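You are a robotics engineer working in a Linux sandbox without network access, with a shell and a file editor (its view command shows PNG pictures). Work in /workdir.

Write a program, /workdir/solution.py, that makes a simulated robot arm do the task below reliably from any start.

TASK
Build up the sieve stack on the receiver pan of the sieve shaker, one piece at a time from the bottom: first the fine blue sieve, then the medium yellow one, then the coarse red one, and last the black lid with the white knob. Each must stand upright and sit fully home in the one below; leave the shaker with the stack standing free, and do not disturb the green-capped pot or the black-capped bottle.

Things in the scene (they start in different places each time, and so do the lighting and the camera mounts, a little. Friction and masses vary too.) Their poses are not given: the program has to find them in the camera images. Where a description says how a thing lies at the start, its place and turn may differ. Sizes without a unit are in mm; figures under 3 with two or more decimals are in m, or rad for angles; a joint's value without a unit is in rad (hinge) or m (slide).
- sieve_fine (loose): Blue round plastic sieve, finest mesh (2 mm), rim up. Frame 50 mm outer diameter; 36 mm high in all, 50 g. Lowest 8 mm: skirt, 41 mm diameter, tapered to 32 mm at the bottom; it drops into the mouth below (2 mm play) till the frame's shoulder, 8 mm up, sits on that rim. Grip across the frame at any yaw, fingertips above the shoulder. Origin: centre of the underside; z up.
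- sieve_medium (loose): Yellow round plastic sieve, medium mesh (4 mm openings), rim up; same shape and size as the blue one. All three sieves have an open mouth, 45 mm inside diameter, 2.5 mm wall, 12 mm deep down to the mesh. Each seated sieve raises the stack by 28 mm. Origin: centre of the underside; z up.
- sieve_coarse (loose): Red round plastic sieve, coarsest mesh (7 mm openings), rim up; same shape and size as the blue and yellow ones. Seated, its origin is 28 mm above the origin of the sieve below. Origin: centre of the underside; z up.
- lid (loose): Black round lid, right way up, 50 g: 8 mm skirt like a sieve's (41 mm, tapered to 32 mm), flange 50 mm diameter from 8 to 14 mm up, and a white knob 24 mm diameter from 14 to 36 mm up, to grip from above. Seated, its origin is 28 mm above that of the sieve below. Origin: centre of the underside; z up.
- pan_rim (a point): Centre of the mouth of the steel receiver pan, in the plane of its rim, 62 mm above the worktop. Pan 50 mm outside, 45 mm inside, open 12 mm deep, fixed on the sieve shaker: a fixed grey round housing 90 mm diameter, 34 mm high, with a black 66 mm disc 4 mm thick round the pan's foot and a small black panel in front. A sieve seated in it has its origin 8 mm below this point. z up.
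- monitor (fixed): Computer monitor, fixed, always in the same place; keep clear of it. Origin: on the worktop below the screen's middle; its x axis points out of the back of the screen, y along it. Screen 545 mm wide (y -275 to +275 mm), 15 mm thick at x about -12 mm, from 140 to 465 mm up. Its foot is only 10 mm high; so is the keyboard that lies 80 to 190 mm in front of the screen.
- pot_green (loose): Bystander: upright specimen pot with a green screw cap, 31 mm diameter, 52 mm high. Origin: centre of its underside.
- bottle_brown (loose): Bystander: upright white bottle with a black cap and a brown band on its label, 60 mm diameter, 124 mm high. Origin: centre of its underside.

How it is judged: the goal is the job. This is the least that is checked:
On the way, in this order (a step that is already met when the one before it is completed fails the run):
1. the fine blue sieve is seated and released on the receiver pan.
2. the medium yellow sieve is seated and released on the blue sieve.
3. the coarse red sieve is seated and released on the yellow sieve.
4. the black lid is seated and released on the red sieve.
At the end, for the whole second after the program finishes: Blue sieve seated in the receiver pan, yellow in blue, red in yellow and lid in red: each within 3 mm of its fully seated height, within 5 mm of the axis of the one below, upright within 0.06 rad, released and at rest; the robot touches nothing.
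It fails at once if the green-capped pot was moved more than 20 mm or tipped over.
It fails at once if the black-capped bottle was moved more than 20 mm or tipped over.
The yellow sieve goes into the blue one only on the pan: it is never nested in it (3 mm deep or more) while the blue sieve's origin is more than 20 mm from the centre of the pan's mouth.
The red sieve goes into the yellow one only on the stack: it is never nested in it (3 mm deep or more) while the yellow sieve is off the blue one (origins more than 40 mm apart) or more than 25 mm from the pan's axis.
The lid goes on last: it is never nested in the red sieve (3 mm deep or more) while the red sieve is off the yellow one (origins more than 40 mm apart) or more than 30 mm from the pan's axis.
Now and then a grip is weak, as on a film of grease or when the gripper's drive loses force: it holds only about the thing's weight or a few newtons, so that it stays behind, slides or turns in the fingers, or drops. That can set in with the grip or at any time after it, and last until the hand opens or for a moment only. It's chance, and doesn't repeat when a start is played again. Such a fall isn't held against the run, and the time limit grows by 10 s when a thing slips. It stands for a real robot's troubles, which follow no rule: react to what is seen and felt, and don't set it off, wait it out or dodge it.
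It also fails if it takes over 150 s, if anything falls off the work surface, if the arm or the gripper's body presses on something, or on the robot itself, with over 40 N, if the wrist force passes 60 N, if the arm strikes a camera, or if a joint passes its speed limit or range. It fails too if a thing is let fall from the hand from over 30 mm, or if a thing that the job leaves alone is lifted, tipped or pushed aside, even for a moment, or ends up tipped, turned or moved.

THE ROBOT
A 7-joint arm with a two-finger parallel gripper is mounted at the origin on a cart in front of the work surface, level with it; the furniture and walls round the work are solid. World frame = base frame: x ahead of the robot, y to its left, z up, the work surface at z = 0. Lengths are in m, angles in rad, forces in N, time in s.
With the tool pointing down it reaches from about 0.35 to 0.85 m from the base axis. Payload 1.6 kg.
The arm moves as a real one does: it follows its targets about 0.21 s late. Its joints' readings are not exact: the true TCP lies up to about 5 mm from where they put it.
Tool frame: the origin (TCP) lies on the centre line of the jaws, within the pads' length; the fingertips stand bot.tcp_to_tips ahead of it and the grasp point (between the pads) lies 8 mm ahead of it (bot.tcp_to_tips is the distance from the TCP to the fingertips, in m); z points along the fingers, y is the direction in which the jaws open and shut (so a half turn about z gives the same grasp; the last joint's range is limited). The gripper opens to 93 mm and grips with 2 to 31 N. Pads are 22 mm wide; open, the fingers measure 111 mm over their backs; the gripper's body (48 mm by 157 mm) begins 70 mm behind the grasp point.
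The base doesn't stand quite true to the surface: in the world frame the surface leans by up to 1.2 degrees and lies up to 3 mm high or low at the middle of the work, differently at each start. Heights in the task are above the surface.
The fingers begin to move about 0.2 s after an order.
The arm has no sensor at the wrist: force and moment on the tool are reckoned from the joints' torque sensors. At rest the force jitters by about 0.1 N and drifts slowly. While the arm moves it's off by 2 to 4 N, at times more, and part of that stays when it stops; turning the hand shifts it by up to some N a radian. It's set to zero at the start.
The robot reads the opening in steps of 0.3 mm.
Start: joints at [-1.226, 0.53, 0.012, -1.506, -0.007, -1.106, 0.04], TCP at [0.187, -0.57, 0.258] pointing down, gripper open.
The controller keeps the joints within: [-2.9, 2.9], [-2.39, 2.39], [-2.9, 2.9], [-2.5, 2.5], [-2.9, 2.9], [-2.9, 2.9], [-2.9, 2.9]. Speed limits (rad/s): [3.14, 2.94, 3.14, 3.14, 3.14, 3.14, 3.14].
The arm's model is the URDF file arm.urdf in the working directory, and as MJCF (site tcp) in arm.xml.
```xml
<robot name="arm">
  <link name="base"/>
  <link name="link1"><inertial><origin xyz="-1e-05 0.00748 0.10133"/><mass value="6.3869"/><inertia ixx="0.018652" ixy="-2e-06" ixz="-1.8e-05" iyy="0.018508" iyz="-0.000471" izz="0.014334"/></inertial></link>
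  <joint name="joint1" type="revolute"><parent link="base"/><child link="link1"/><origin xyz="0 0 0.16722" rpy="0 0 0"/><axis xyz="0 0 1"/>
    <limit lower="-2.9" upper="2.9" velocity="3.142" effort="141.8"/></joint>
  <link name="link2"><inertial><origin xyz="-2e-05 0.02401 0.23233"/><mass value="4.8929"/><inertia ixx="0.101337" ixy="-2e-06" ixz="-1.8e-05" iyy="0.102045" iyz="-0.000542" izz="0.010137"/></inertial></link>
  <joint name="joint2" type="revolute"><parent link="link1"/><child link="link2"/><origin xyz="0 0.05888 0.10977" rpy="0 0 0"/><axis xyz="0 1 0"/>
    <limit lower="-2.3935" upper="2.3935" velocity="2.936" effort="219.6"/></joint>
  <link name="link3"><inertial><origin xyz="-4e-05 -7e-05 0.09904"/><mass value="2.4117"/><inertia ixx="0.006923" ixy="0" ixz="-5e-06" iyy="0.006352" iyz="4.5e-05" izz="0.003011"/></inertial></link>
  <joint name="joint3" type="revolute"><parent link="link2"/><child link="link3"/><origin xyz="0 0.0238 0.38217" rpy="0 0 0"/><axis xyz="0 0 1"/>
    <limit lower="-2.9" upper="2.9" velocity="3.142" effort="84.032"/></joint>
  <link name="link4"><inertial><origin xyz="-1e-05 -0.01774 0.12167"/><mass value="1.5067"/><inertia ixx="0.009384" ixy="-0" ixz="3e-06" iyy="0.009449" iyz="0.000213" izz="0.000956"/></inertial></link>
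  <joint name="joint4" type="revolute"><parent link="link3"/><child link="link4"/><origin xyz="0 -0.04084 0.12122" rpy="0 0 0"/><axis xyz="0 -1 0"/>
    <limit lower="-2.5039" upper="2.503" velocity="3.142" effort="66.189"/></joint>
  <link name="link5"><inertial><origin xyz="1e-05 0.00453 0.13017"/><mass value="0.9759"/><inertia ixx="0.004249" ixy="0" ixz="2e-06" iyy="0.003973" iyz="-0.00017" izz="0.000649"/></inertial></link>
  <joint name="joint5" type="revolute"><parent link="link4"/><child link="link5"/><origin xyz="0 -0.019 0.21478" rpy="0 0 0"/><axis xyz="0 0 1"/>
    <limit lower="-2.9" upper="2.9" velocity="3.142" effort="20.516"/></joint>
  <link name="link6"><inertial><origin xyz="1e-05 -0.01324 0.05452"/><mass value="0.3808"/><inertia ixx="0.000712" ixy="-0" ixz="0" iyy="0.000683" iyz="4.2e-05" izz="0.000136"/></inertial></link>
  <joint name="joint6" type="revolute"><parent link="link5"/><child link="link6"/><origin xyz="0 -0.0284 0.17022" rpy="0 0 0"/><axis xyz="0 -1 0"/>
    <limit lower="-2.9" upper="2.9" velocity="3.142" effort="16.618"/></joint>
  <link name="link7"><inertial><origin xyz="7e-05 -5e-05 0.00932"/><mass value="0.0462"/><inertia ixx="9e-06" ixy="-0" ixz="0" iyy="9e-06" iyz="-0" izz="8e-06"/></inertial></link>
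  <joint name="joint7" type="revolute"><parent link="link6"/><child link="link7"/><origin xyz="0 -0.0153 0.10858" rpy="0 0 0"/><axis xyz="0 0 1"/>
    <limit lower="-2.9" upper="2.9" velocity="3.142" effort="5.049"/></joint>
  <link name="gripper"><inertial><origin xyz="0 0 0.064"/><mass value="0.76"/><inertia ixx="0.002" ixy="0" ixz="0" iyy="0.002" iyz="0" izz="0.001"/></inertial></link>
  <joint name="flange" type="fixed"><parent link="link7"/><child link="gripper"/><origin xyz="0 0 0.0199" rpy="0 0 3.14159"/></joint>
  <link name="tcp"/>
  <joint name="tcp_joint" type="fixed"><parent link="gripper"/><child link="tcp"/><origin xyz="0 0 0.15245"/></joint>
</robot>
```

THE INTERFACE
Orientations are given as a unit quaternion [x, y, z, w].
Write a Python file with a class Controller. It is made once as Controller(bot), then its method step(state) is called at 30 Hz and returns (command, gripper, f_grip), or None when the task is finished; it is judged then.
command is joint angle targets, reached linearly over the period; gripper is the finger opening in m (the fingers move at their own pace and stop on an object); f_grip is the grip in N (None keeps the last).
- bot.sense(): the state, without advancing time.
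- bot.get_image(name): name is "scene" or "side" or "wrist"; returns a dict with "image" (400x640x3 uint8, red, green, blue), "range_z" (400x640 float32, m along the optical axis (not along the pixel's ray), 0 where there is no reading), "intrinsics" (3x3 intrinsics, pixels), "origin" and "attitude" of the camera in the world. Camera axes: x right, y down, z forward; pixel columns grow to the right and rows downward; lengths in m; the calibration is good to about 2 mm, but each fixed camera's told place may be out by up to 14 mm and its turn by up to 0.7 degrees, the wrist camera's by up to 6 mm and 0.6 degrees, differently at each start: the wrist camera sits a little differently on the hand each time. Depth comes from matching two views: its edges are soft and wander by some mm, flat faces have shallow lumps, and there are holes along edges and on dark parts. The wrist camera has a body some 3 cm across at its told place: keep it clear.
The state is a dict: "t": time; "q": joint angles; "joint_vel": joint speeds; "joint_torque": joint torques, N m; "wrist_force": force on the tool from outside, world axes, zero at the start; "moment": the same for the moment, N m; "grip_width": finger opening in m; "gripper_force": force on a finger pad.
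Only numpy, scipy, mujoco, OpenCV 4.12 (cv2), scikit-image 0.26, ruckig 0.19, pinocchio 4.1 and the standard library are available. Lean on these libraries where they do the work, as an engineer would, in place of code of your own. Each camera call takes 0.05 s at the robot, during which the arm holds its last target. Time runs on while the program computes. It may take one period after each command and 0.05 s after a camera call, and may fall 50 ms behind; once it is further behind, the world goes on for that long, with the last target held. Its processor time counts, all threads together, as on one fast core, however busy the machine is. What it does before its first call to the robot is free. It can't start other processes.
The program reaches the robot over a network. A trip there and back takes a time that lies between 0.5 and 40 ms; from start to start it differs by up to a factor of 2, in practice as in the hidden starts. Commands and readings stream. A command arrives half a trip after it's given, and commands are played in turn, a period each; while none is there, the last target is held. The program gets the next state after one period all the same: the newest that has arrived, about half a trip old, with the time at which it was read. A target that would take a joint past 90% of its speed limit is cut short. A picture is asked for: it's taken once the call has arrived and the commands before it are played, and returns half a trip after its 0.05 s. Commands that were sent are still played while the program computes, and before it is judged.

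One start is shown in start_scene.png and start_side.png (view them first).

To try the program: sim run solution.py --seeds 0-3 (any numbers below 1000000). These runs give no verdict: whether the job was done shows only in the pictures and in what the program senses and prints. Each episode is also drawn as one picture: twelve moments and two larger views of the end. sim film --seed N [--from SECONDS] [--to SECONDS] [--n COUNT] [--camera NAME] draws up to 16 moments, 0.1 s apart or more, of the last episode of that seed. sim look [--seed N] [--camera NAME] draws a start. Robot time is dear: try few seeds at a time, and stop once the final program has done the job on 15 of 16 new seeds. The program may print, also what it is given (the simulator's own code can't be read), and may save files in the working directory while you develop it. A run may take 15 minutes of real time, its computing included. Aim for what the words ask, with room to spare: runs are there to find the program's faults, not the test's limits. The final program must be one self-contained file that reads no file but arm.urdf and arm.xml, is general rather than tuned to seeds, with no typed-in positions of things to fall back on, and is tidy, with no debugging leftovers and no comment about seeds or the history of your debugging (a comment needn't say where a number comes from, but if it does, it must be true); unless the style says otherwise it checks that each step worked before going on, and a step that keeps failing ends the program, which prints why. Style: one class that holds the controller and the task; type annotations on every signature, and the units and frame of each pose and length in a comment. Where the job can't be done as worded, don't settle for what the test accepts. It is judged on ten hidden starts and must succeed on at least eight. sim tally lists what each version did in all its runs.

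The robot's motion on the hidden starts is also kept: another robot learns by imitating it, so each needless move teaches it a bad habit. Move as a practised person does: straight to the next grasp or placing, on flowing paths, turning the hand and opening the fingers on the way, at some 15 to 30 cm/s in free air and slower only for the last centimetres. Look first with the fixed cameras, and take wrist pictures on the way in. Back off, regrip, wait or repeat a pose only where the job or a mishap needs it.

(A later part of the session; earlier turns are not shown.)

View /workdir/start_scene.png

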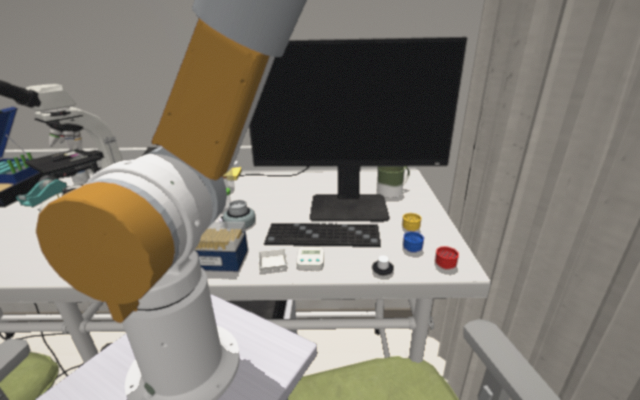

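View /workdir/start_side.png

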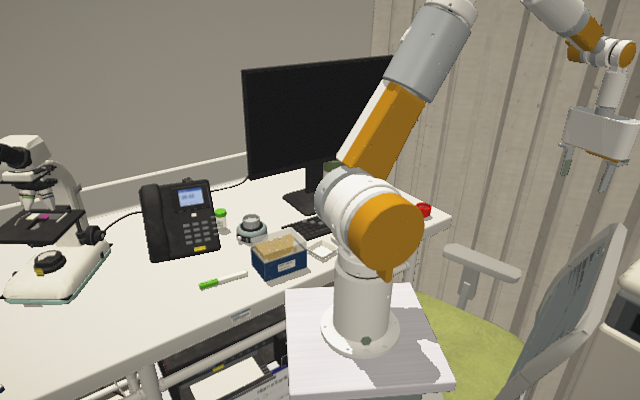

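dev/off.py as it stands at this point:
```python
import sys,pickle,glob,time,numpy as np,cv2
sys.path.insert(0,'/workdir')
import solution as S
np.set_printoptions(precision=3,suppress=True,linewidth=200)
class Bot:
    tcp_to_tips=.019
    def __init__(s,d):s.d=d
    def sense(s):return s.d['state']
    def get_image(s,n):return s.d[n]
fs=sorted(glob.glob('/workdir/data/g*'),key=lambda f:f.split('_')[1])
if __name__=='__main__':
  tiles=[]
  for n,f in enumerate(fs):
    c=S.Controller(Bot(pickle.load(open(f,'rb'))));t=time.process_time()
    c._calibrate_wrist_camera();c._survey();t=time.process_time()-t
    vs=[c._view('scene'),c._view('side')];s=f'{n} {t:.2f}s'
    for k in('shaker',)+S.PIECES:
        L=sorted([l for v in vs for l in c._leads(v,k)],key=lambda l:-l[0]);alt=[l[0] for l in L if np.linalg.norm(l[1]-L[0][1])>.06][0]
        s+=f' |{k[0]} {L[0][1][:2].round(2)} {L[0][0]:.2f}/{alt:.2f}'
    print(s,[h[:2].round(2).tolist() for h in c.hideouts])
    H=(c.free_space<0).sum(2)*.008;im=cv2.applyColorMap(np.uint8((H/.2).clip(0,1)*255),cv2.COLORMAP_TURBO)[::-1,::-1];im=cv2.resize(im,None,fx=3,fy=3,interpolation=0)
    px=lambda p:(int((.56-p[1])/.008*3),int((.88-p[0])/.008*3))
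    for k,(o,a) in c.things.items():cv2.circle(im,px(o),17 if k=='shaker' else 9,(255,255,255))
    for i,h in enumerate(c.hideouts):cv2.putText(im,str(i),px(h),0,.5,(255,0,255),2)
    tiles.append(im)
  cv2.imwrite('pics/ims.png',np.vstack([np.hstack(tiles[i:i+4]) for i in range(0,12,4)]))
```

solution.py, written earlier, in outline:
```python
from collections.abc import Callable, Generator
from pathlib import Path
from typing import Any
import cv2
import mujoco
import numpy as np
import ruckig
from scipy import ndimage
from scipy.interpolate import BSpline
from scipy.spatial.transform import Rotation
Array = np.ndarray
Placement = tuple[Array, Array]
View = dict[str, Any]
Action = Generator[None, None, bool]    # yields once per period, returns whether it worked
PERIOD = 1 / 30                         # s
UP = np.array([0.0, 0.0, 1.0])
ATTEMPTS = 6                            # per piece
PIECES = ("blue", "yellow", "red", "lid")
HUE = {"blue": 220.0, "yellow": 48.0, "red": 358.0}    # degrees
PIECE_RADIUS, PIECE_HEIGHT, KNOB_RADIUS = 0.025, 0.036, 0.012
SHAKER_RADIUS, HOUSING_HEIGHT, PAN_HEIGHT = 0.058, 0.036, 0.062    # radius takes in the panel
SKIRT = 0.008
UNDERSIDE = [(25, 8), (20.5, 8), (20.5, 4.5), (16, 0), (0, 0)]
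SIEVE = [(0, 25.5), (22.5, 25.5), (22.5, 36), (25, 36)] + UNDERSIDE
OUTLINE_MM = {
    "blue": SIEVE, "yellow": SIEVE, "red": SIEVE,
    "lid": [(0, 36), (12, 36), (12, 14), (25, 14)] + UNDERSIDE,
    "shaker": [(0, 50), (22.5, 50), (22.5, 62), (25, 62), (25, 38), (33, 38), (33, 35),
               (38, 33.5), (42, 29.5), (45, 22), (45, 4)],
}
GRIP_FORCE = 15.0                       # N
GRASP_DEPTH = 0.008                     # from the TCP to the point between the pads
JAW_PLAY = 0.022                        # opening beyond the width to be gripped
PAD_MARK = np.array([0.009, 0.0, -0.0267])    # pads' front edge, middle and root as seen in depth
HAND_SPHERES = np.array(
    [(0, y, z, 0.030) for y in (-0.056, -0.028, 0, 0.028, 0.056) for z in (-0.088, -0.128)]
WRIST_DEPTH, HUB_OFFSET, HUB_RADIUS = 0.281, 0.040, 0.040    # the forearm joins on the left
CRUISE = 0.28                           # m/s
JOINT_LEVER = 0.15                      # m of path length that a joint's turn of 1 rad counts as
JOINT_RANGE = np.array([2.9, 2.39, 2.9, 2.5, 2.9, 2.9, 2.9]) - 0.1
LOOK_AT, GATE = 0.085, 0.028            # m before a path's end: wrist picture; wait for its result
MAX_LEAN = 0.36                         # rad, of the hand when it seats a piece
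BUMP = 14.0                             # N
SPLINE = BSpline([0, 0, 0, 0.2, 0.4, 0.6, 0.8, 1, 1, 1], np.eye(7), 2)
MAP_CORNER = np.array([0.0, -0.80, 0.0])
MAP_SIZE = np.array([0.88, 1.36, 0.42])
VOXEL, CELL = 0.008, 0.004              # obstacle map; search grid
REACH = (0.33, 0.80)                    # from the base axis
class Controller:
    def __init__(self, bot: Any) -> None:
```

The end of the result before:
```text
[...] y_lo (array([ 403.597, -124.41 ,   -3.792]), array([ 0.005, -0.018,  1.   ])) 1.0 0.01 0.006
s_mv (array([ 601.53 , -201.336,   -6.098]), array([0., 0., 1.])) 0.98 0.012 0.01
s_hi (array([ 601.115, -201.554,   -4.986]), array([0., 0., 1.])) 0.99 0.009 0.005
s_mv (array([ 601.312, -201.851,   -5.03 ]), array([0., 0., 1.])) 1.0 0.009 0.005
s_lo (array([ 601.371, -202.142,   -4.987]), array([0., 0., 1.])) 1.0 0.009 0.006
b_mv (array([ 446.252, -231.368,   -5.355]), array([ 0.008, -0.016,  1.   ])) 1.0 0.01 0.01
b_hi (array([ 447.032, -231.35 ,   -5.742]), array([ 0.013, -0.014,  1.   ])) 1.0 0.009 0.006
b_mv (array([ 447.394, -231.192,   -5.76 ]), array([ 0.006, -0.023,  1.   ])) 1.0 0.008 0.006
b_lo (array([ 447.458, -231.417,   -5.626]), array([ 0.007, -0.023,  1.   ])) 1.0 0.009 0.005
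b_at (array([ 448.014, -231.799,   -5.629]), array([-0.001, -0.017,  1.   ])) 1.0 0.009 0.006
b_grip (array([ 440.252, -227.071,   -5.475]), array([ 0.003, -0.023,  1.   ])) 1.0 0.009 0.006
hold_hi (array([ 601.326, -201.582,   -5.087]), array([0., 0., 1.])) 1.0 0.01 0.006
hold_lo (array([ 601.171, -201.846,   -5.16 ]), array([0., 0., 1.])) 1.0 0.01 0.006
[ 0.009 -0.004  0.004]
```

```bash
cd /workdir; cat > dev/trace.py <<'E'
import sys,pickle,time,numpy as np
sys.path.insert(0,'/workdir')
import solution as S
np.set_printoptions(precision=3,suppress=True,linewidth=200)
class Rec:
    def __init__(s,b):s.b=b;s.tcp_to_tips=b.tcp_to_tips;s.pics=[];s.c=None
    def sense(s):return s.b.sense()
    def get_image(s,n):
        im=s.b.get_image(n);s.pics.append((n,im,s.c.state));return im
class Controller(S.Controller):
    def __init__(s,bot):
        r=Rec(bot);r.c=s;s.log=[];super().__init__(r);s.fmax=0
    def p(s,*a):print(f"{s.state['t']:5.1f}",*a)
    def _relocate(s,v,n):
        k=s.things[n][0];r=super()._relocate(v,n)
        s.p('see',n,r and f"{r[0]} d={((r[0]-k)*1e3).round(1)} tilt={s._tilt(r[1]):.3f} m={s._match(v,n,r):.2f}");return r
    def _measure_in_hand(s,v):
        r=super()._measure_in_hand(v);s.p('hand',r,(s.in_hand[0]*1e3).round(1),s.in_hand[1]);return r
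    def _discover(s,v,n):
        r=super()._discover(v,n);s.p('discover',n,s.things.get(n));return r
    def _plan(s,g,c,o,t,*a):
        t0=time.process_time();r=super()._plan(g,c,o,t,*a);t0=time.process_time()-t0
        s.p('plan',t,f'len={r[-1,0]:.2f} zmax={r[:,3].max():.3f} yaw={r[-1,4]:.2f} lean={r[-1,5]:.2f} crowd={s._crowding(r[-1:,1:],o,(t,),False)[0]:.2f}/{s._crowding(r[60:240:6,1:],s.held_width if s.held else o,(),bool(s.held)).max():.2f} cpu={t0:.3f}');return r
    def _is_seated(s,n,b):
        r=super()._is_seated(n,b)
        if n in s.things:
            e=s.things[n][0]-s._seat_point(b)
            if np.linalg.norm(e)<.04:s.p('SEAT',n,r,(e*1e3).round(1))
        return r
    def step(s,st):
        r=super().step(st);s.log.append((st,s.pose.copy(),s.opening,s.held))
        if r is None:
            k=int(abs(s.bot.pics[1][1]['origin'][0])*1e5);print('file',k)
            pickle.dump((s.log,s.bot.pics),open(f'/workdir/data/t{k}.pkl','wb'))
        return r
E
sim run dev/trace.py --seeds 0-2
```

```text
seed 0: ran (25.66 s, 0.44 s of it while the program computed)
  peaks (forces smoothed over 0.04 s; joint_speed as a share of its limit): {'wrist_N': 5.95, 'joint_speed': 0.59}
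  printed:
      0.0 plan blue len=0.49 zmax=0.257 yaw=-1.20 lean=0.00 crowd=0.00/0.00 cpu=0.016
      2.5 see blue [ 0.428 -0.218  0.   ] d=[ 7.4 13.7 -7.6] tilt=0.012 m=1.00
      2.9 see blue [ 0.428 -0.219 -0.001] d=[ 0.5 -0.9 -1. ] tilt=0.025 m=1.00
      4.0 plan shaker len=0.24 zmax=0.132 yaw=-1.20 lean=-0.02 crowd=0.00/0.00 cpu=0.017
      4.9 hand True [ 0.  -0.2 35.6] [ 0.014  0.007 -1.   ]
      4.9 see shaker [ 0.564 -0.181 -0.   ] d=[0.2 2.2 2.4] tilt=0.000 m=0.99
      6.4 see blue [ 0.564 -0.18   0.053] d=[-0.2  0.3 -0.7] tilt=0.030 m=1.00
      6.4 SEAT blue True [-0.2  0.3 -0.7]
      6.4 plan yellow len=0.28 zmax=0.134 yaw=-2.70 lean=0.00 crowd=0.00/0.00 cpu=0.016
      7.5 see yellow [ 0.5   -0.277 -0.002] d=[ 1.8 -2.  -0.7] tilt=0.012 m=1.00
      8.9 plan blue len=0.26 zmax=0.162 yaw=-2.70 lean=-0.01 crowd=0.00/0.00 cpu=0.016
      9.9 hand True [-0.1  0.3 35.1] [ 0.008 -0.016 -1.   ]
      9.9 see blue [ 0.566 -0.181  0.053] d=[ 2.4 -0.7 -0.1] tilt=0.026 m=1.00
     11.3 see yellow [ 0.566 -0.181  0.081] d=[ 0.1 -0.2  0.6] tilt=0.014 m=1.00
     11.3 SEAT yellow True [ 0.1 -0.2  0.6]
     11.3 plan red len=0.30 zmax=0.163 yaw=-2.70 lean=0.00 crowd=0.00/0.00 cpu=0.016
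     12.6 see red [ 0.416 -0.111  0.   ] d=[ 0.3 -2.8 -1.4] tilt=0.014 m=1.00
     13.9 plan yellow len=0.31 zmax=0.189 yaw=-2.70 lean=-0.00 crowd=0.00/0.00 cpu=0.016
     15.1 hand True [-0.7  0.2 35.2] [ 0.012 -0.011 -1.   ]
     15.1 see yellow [ 0.568 -0.18   0.082] d=[1.3 1.2 0.4] tilt=0.039 m=1.00
     16.6 see red [ 0.568 -0.18   0.109] d=[ 0.1 -0.4 -0.4] tilt=0.004 m=1.00
     16.6 SEAT red True [ 0.1 -0.4 -0.4]
     16.6 plan lid len=0.53 zmax=0.190 yaw=-2.10 lean=0.00 crowd=0.01/0.01 cpu=0.016
     18.7 see lid [0.389 0.212 0.003] d=[-4.2 -2.6 -2.7] tilt=0.005 m=0.96
     20.1 plan red len=0.52 zmax=0.219 yaw=-2.10 lean=-0.00 crowd=0.00/0.01 cpu=0.018
     22.0 hand True [-0.9 -0.5 37.7] [ 0.014 -0.004 -1.   ]
     22.0 see red [ 0.568 -0.179  0.11 ] d=[0.4 0.9 0.2] tilt=0.013 m=1.00
     23.5 see lid [ 0.568 -0.179  0.137] d=[-0.   0.2 -0.4] tilt=0.016 m=0.97
     23.5 SEAT lid True [-0.   0.2 -0.4]
    The stack is complete.
    file 22117
seed 1: ran (32.58 s, 0.44 s of it while the program computed)
  peaks (forces smoothed over 0.04 s; joint_speed as a share of its limit): {'wrist_N': 3.31, 'joint_speed': 0.25}
  printed:
      0.0 plan blue len=0.54 zmax=0.257 yaw=-1.20 lean=0.00 crowd=0.00/0.72 cpu=0.020
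      2.7 see blue [ 0.404 -0.175  0.002] d=[-8.5  5.2  5.6] tilt=0.033 m=1.00
      4.1 plan shaker len=0.50 zmax=0.136 yaw=-1.20 lean=-0.03 crowd=0.00/0.00 cpu=0.015
      5.9 hand True [ 0.8 -0.2 38.2] [ 0.019  0.004 -1.   ]
      5.9 see shaker [0.345 0.249 0.002] d=[-0.2 -2.3 -0. ] tilt=0.000 m=1.00
      7.4 see blue [0.345 0.249 0.056] d=[-0.1 -0.2 -0.3] tilt=0.021 m=1.00
      7.4 SEAT blue True [-0.1 -0.2 -0.3]
      7.4 plan yellow len=0.66 zmax=0.137 yaw=-1.35 lean=0.00 crowd=0.00/0.00 cpu=0.016
      9.9 see yellow [ 0.603 -0.239 -0.003] d=[-0.4  1.3 -3.9] tilt=0.027 m=1.00
     11.3 plan blue len=0.66 zmax=0.164 yaw=-1.35 lean=-0.01 crowd=0.00/0.00 cpu=0.018
     13.8 hand True [-0.1  0.1 35.1] [ 0.012 -0.013 -1.   ]
     13.8 see blue [0.345 0.249 0.056] d=[-0.5 -0.2  0.2] tilt=0.024 m=1.00
     15.2 see yellow [0.344 0.249 0.084] d=[-0.1  0.2 -0. ] tilt=0.024 m=1.00
     15.2 SEAT yellow True [-0.1  0.2 -0. ]
     15.2 plan red len=0.59 zmax=0.165 yaw=-1.35 lean=0.00 crowd=0.00/0.00 cpu=0.016
     17.5 see red [ 0.504 -0.224 -0.001] d=[ 2.2  0.2 -2.6] tilt=0.016 m=1.00
     18.9 plan yellow len=0.58 zmax=0.191 yaw=-1.35 lean=-0.01 crowd=0.00/0.00 cpu=0.014
     21.1 hand True [-0.6  0.4 35. ] [ 0.014 -0.013 -1.   ]
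     21.1 see yellow [0.343 0.249 0.084] d=[-1.5  0.1  0.1] tilt=0.027 m=1.00
     22.5 see red [0.343 0.249 0.113] d=[0.2 0.2 0.2] tilt=0.020 m=1.00
     22.5 SEAT red True [0.2 0.2 0.2]
     22.5 plan lid len=0.68 zmax=0.193 yaw=-1.35 lean=0.00 crowd=0.00/0.00 cpu=0.016
     25.1 see lid [ 0.522 -0.305 -0.001] d=[ 2.2  1.8 -0.3] tilt=0.021 m=0.99
     26.4 plan red len=0.67 zmax=0.222 yaw=-1.35 lean=-0.01 crowd=0.00/0.00 cpu=0.016
     28.9 hand True [-0.6 -0.2 40.7] [ 0.001  0.005 -1.   ]
     28.9 see red [0.342 0.25  0.112] d=[-1.4  0.3 -0.2] tilt=0.019 m=1.00
     30.4 see lid [0.342 0.249 0.14 ] d=[ 0.2 -0.1 -0.1] tilt=0.020 m=0.96
     30.4 SEAT lid True [ 0.2 -0.1 -0.1]
    The stack is complete.
    file 19369
seed 2: ran (27.13 s, 0.45 s of it while the program computed)
  peaks (forces smoothed over 0.04 s; joint_speed as a share of its limit): {'wrist_N': 8.61, 'joint_speed': 0.26}
  printed:
      0.0 plan blue len=0.51 zmax=0.257 yaw=-1.80 lean=0.10 crowd=0.00/0.05 cpu=0.020
      2.6 see blue [ 0.446 -0.23  -0.005] d=[ 5.6 -1.5  2.4] tilt=0.012 m=1.00
      3.9 plan shaker len=0.26 zmax=0.128 yaw=-1.95 lean=0.09 crowd=0.00/0.00 cpu=0.017
      4.9 hand True [ 3.   0.4 35.6] [-0.082 -0.01  -0.997]
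      4.9 see shaker [ 0.601 -0.201 -0.005] d=[ 3.2 -1.9  1.9] tilt=0.000 m=1.00
      6.4 see blue [ 0.601 -0.201  0.049] d=[0.3 0.2 0.5] tilt=0.027 m=1.00
      6.4 SEAT blue True [0.3 0.2 0.5]
      6.4 plan yellow len=0.31 zmax=0.131 yaw=-2.10 lean=0.10 crowd=0.00/0.03 cpu=0.016
      7.7 see yellow [ 0.402 -0.124 -0.003] d=[-0.5 -1.5  0.3] tilt=0.039 m=1.00
      9.1 plan blue len=0.32 zmax=0.157 yaw=-2.10 lean=0.07 crowd=0.00/0.00 cpu=0.016
     10.3 hand True [ 1.7  0.2 36.1] [-0.077 -0.009 -0.997]
     10.3 see blue [ 0.602 -0.201  0.049] d=[ 0.3  0.2 -0.7] tilt=0.017 m=1.00
     11.8 see yellow [ 0.602 -0.2    0.078] d=[0.1 0.7 0.9] tilt=0.031 m=1.00
     11.8 SEAT yellow True [0.1 0.7 0.9]
     11.8 plan red len=0.61 zmax=0.159 yaw=-0.75 lean=0.10 crowd=0.00/0.09 cpu=0.016
     14.1 see red [0.347 0.246 0.002] d=[-21.    7.3  -6.7] tilt=0.027 m=1.00
     14.4 see red [0.347 0.245 0.002] d=[ 0.1 -0.7  0.1] tilt=0.030 m=1.00
     15.9 plan yellow len=0.65 zmax=0.186 yaw=-2.10 lean=0.07 crowd=0.00/0.00 cpu=0.016
     18.3 hand True [ 2.6  0.1 35. ] [-0.081 -0.002 -0.997]
     18.3 see yellow [ 0.601 -0.201  0.077] d=[-0.4 -0.2 -1.1] tilt=0.018 m=1.00
     19.8 see red [ 0.601 -0.2    0.106] d=[0.2 0.5 1.4] tilt=0.033 m=1.00
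     19.8 SEAT red True [0.2 0.5 1.4]
     19.8 plan lid len=0.29 zmax=0.188 yaw=-2.10 lean=0.10 crowd=0.00/0.00 cpu=0.020
     20.9 see lid [ 0.523 -0.288 -0.006] d=[ 2.8 -0.5  2.7] tilt=0.018 m=0.96
     22.3 plan red len=0.31 zmax=0.218 yaw=-2.10 lean=0.09 crowd=0.00/0.00 cpu=0.016
     23.5 hand True [ 3.1  0.3 38. ] [-0.087 -0.012 -0.996]
     23.5 see red [ 0.601 -0.199  0.106] d=[-0.5  0.5 -0.4] tilt=0.022 m=1.00
     25.0 see lid [ 0.601 -0.199  0.134] d=[0.2 0.  0. ] tilt=0.017 m=0.97
     25.0 SEAT lid True [0.2 0.  0. ]
    The stack is complete.
    file 23025
seed 0 drawn, picture: /workdir/pics/film_32_0.png
seed 1 drawn, picture: /workdir/pics/film_32_1.png
seed 2 drawn, picture: /workdir/pics/film_32_2.png
3 run
```

View /workdir/pics/film_32_1.png

```bash
cd /workdir; cat > dev/plot.py <<'E'
from off import *
log,pics=pickle.load(open(f'data/t{sys.argv[1]}.pkl','rb'))
c=S.Controller(Bot({'state':log[0][0]}))
t=np.array([l[0]['t'] for l in log]);P=np.array([c._tool(l[0]['q'])[0] for l in log]);C=np.array([l[1] for l in log])
v=np.linalg.norm(np.gradient(P,t+np.arange(len(t))*1e-6,axis=0),axis=1);F=np.array([l[0]['wrist_force'] for l in log]);W=np.array([l[0]['grip_width'] for l in log]);G=np.array([l[0]['gripper_force'] for l in log])
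im=np.full((1300,1800,3),255,np.uint8);X=t/t[-1]*1790
def pl(y,o,s,col,x=X):cv2.polylines(im,[np.int32(np.c_[x,o-y*s])],False,col)
for k in range(int(t[-1])+1):cv2.line(im,(int(k/t[-1]*1790),0),(int(k/t[-1]*1790),800),(225,)*3);cv2.putText(im,str(k),(int(k/t[-1]*1790),12),0,.4,0)
for y in(0,.1,.2,.3):pl(t*0+y,250,700,(200,)*3)
pl(v,250,700,(0,0,255));pl(P[:,2],500,900,(255,0,0));pl(W,500,900,(0,150,0));pl(G,500,2,(0,150,255))
for k in range(3):pl(F[:,k],650,12,[(0,0,255),(0,160,0),(255,0,0)][k])
pl(P[:,2],1280,1800,(0,0,0),900-P[:,1]*1400);pl(C[:,2],1280,1800,(0,0,255),900-C[:,1]*1400)
cv2.imwrite('pics/plot.png',im)
E
python dev/plot.py 23025
```

View /workdir/pics/plot.png

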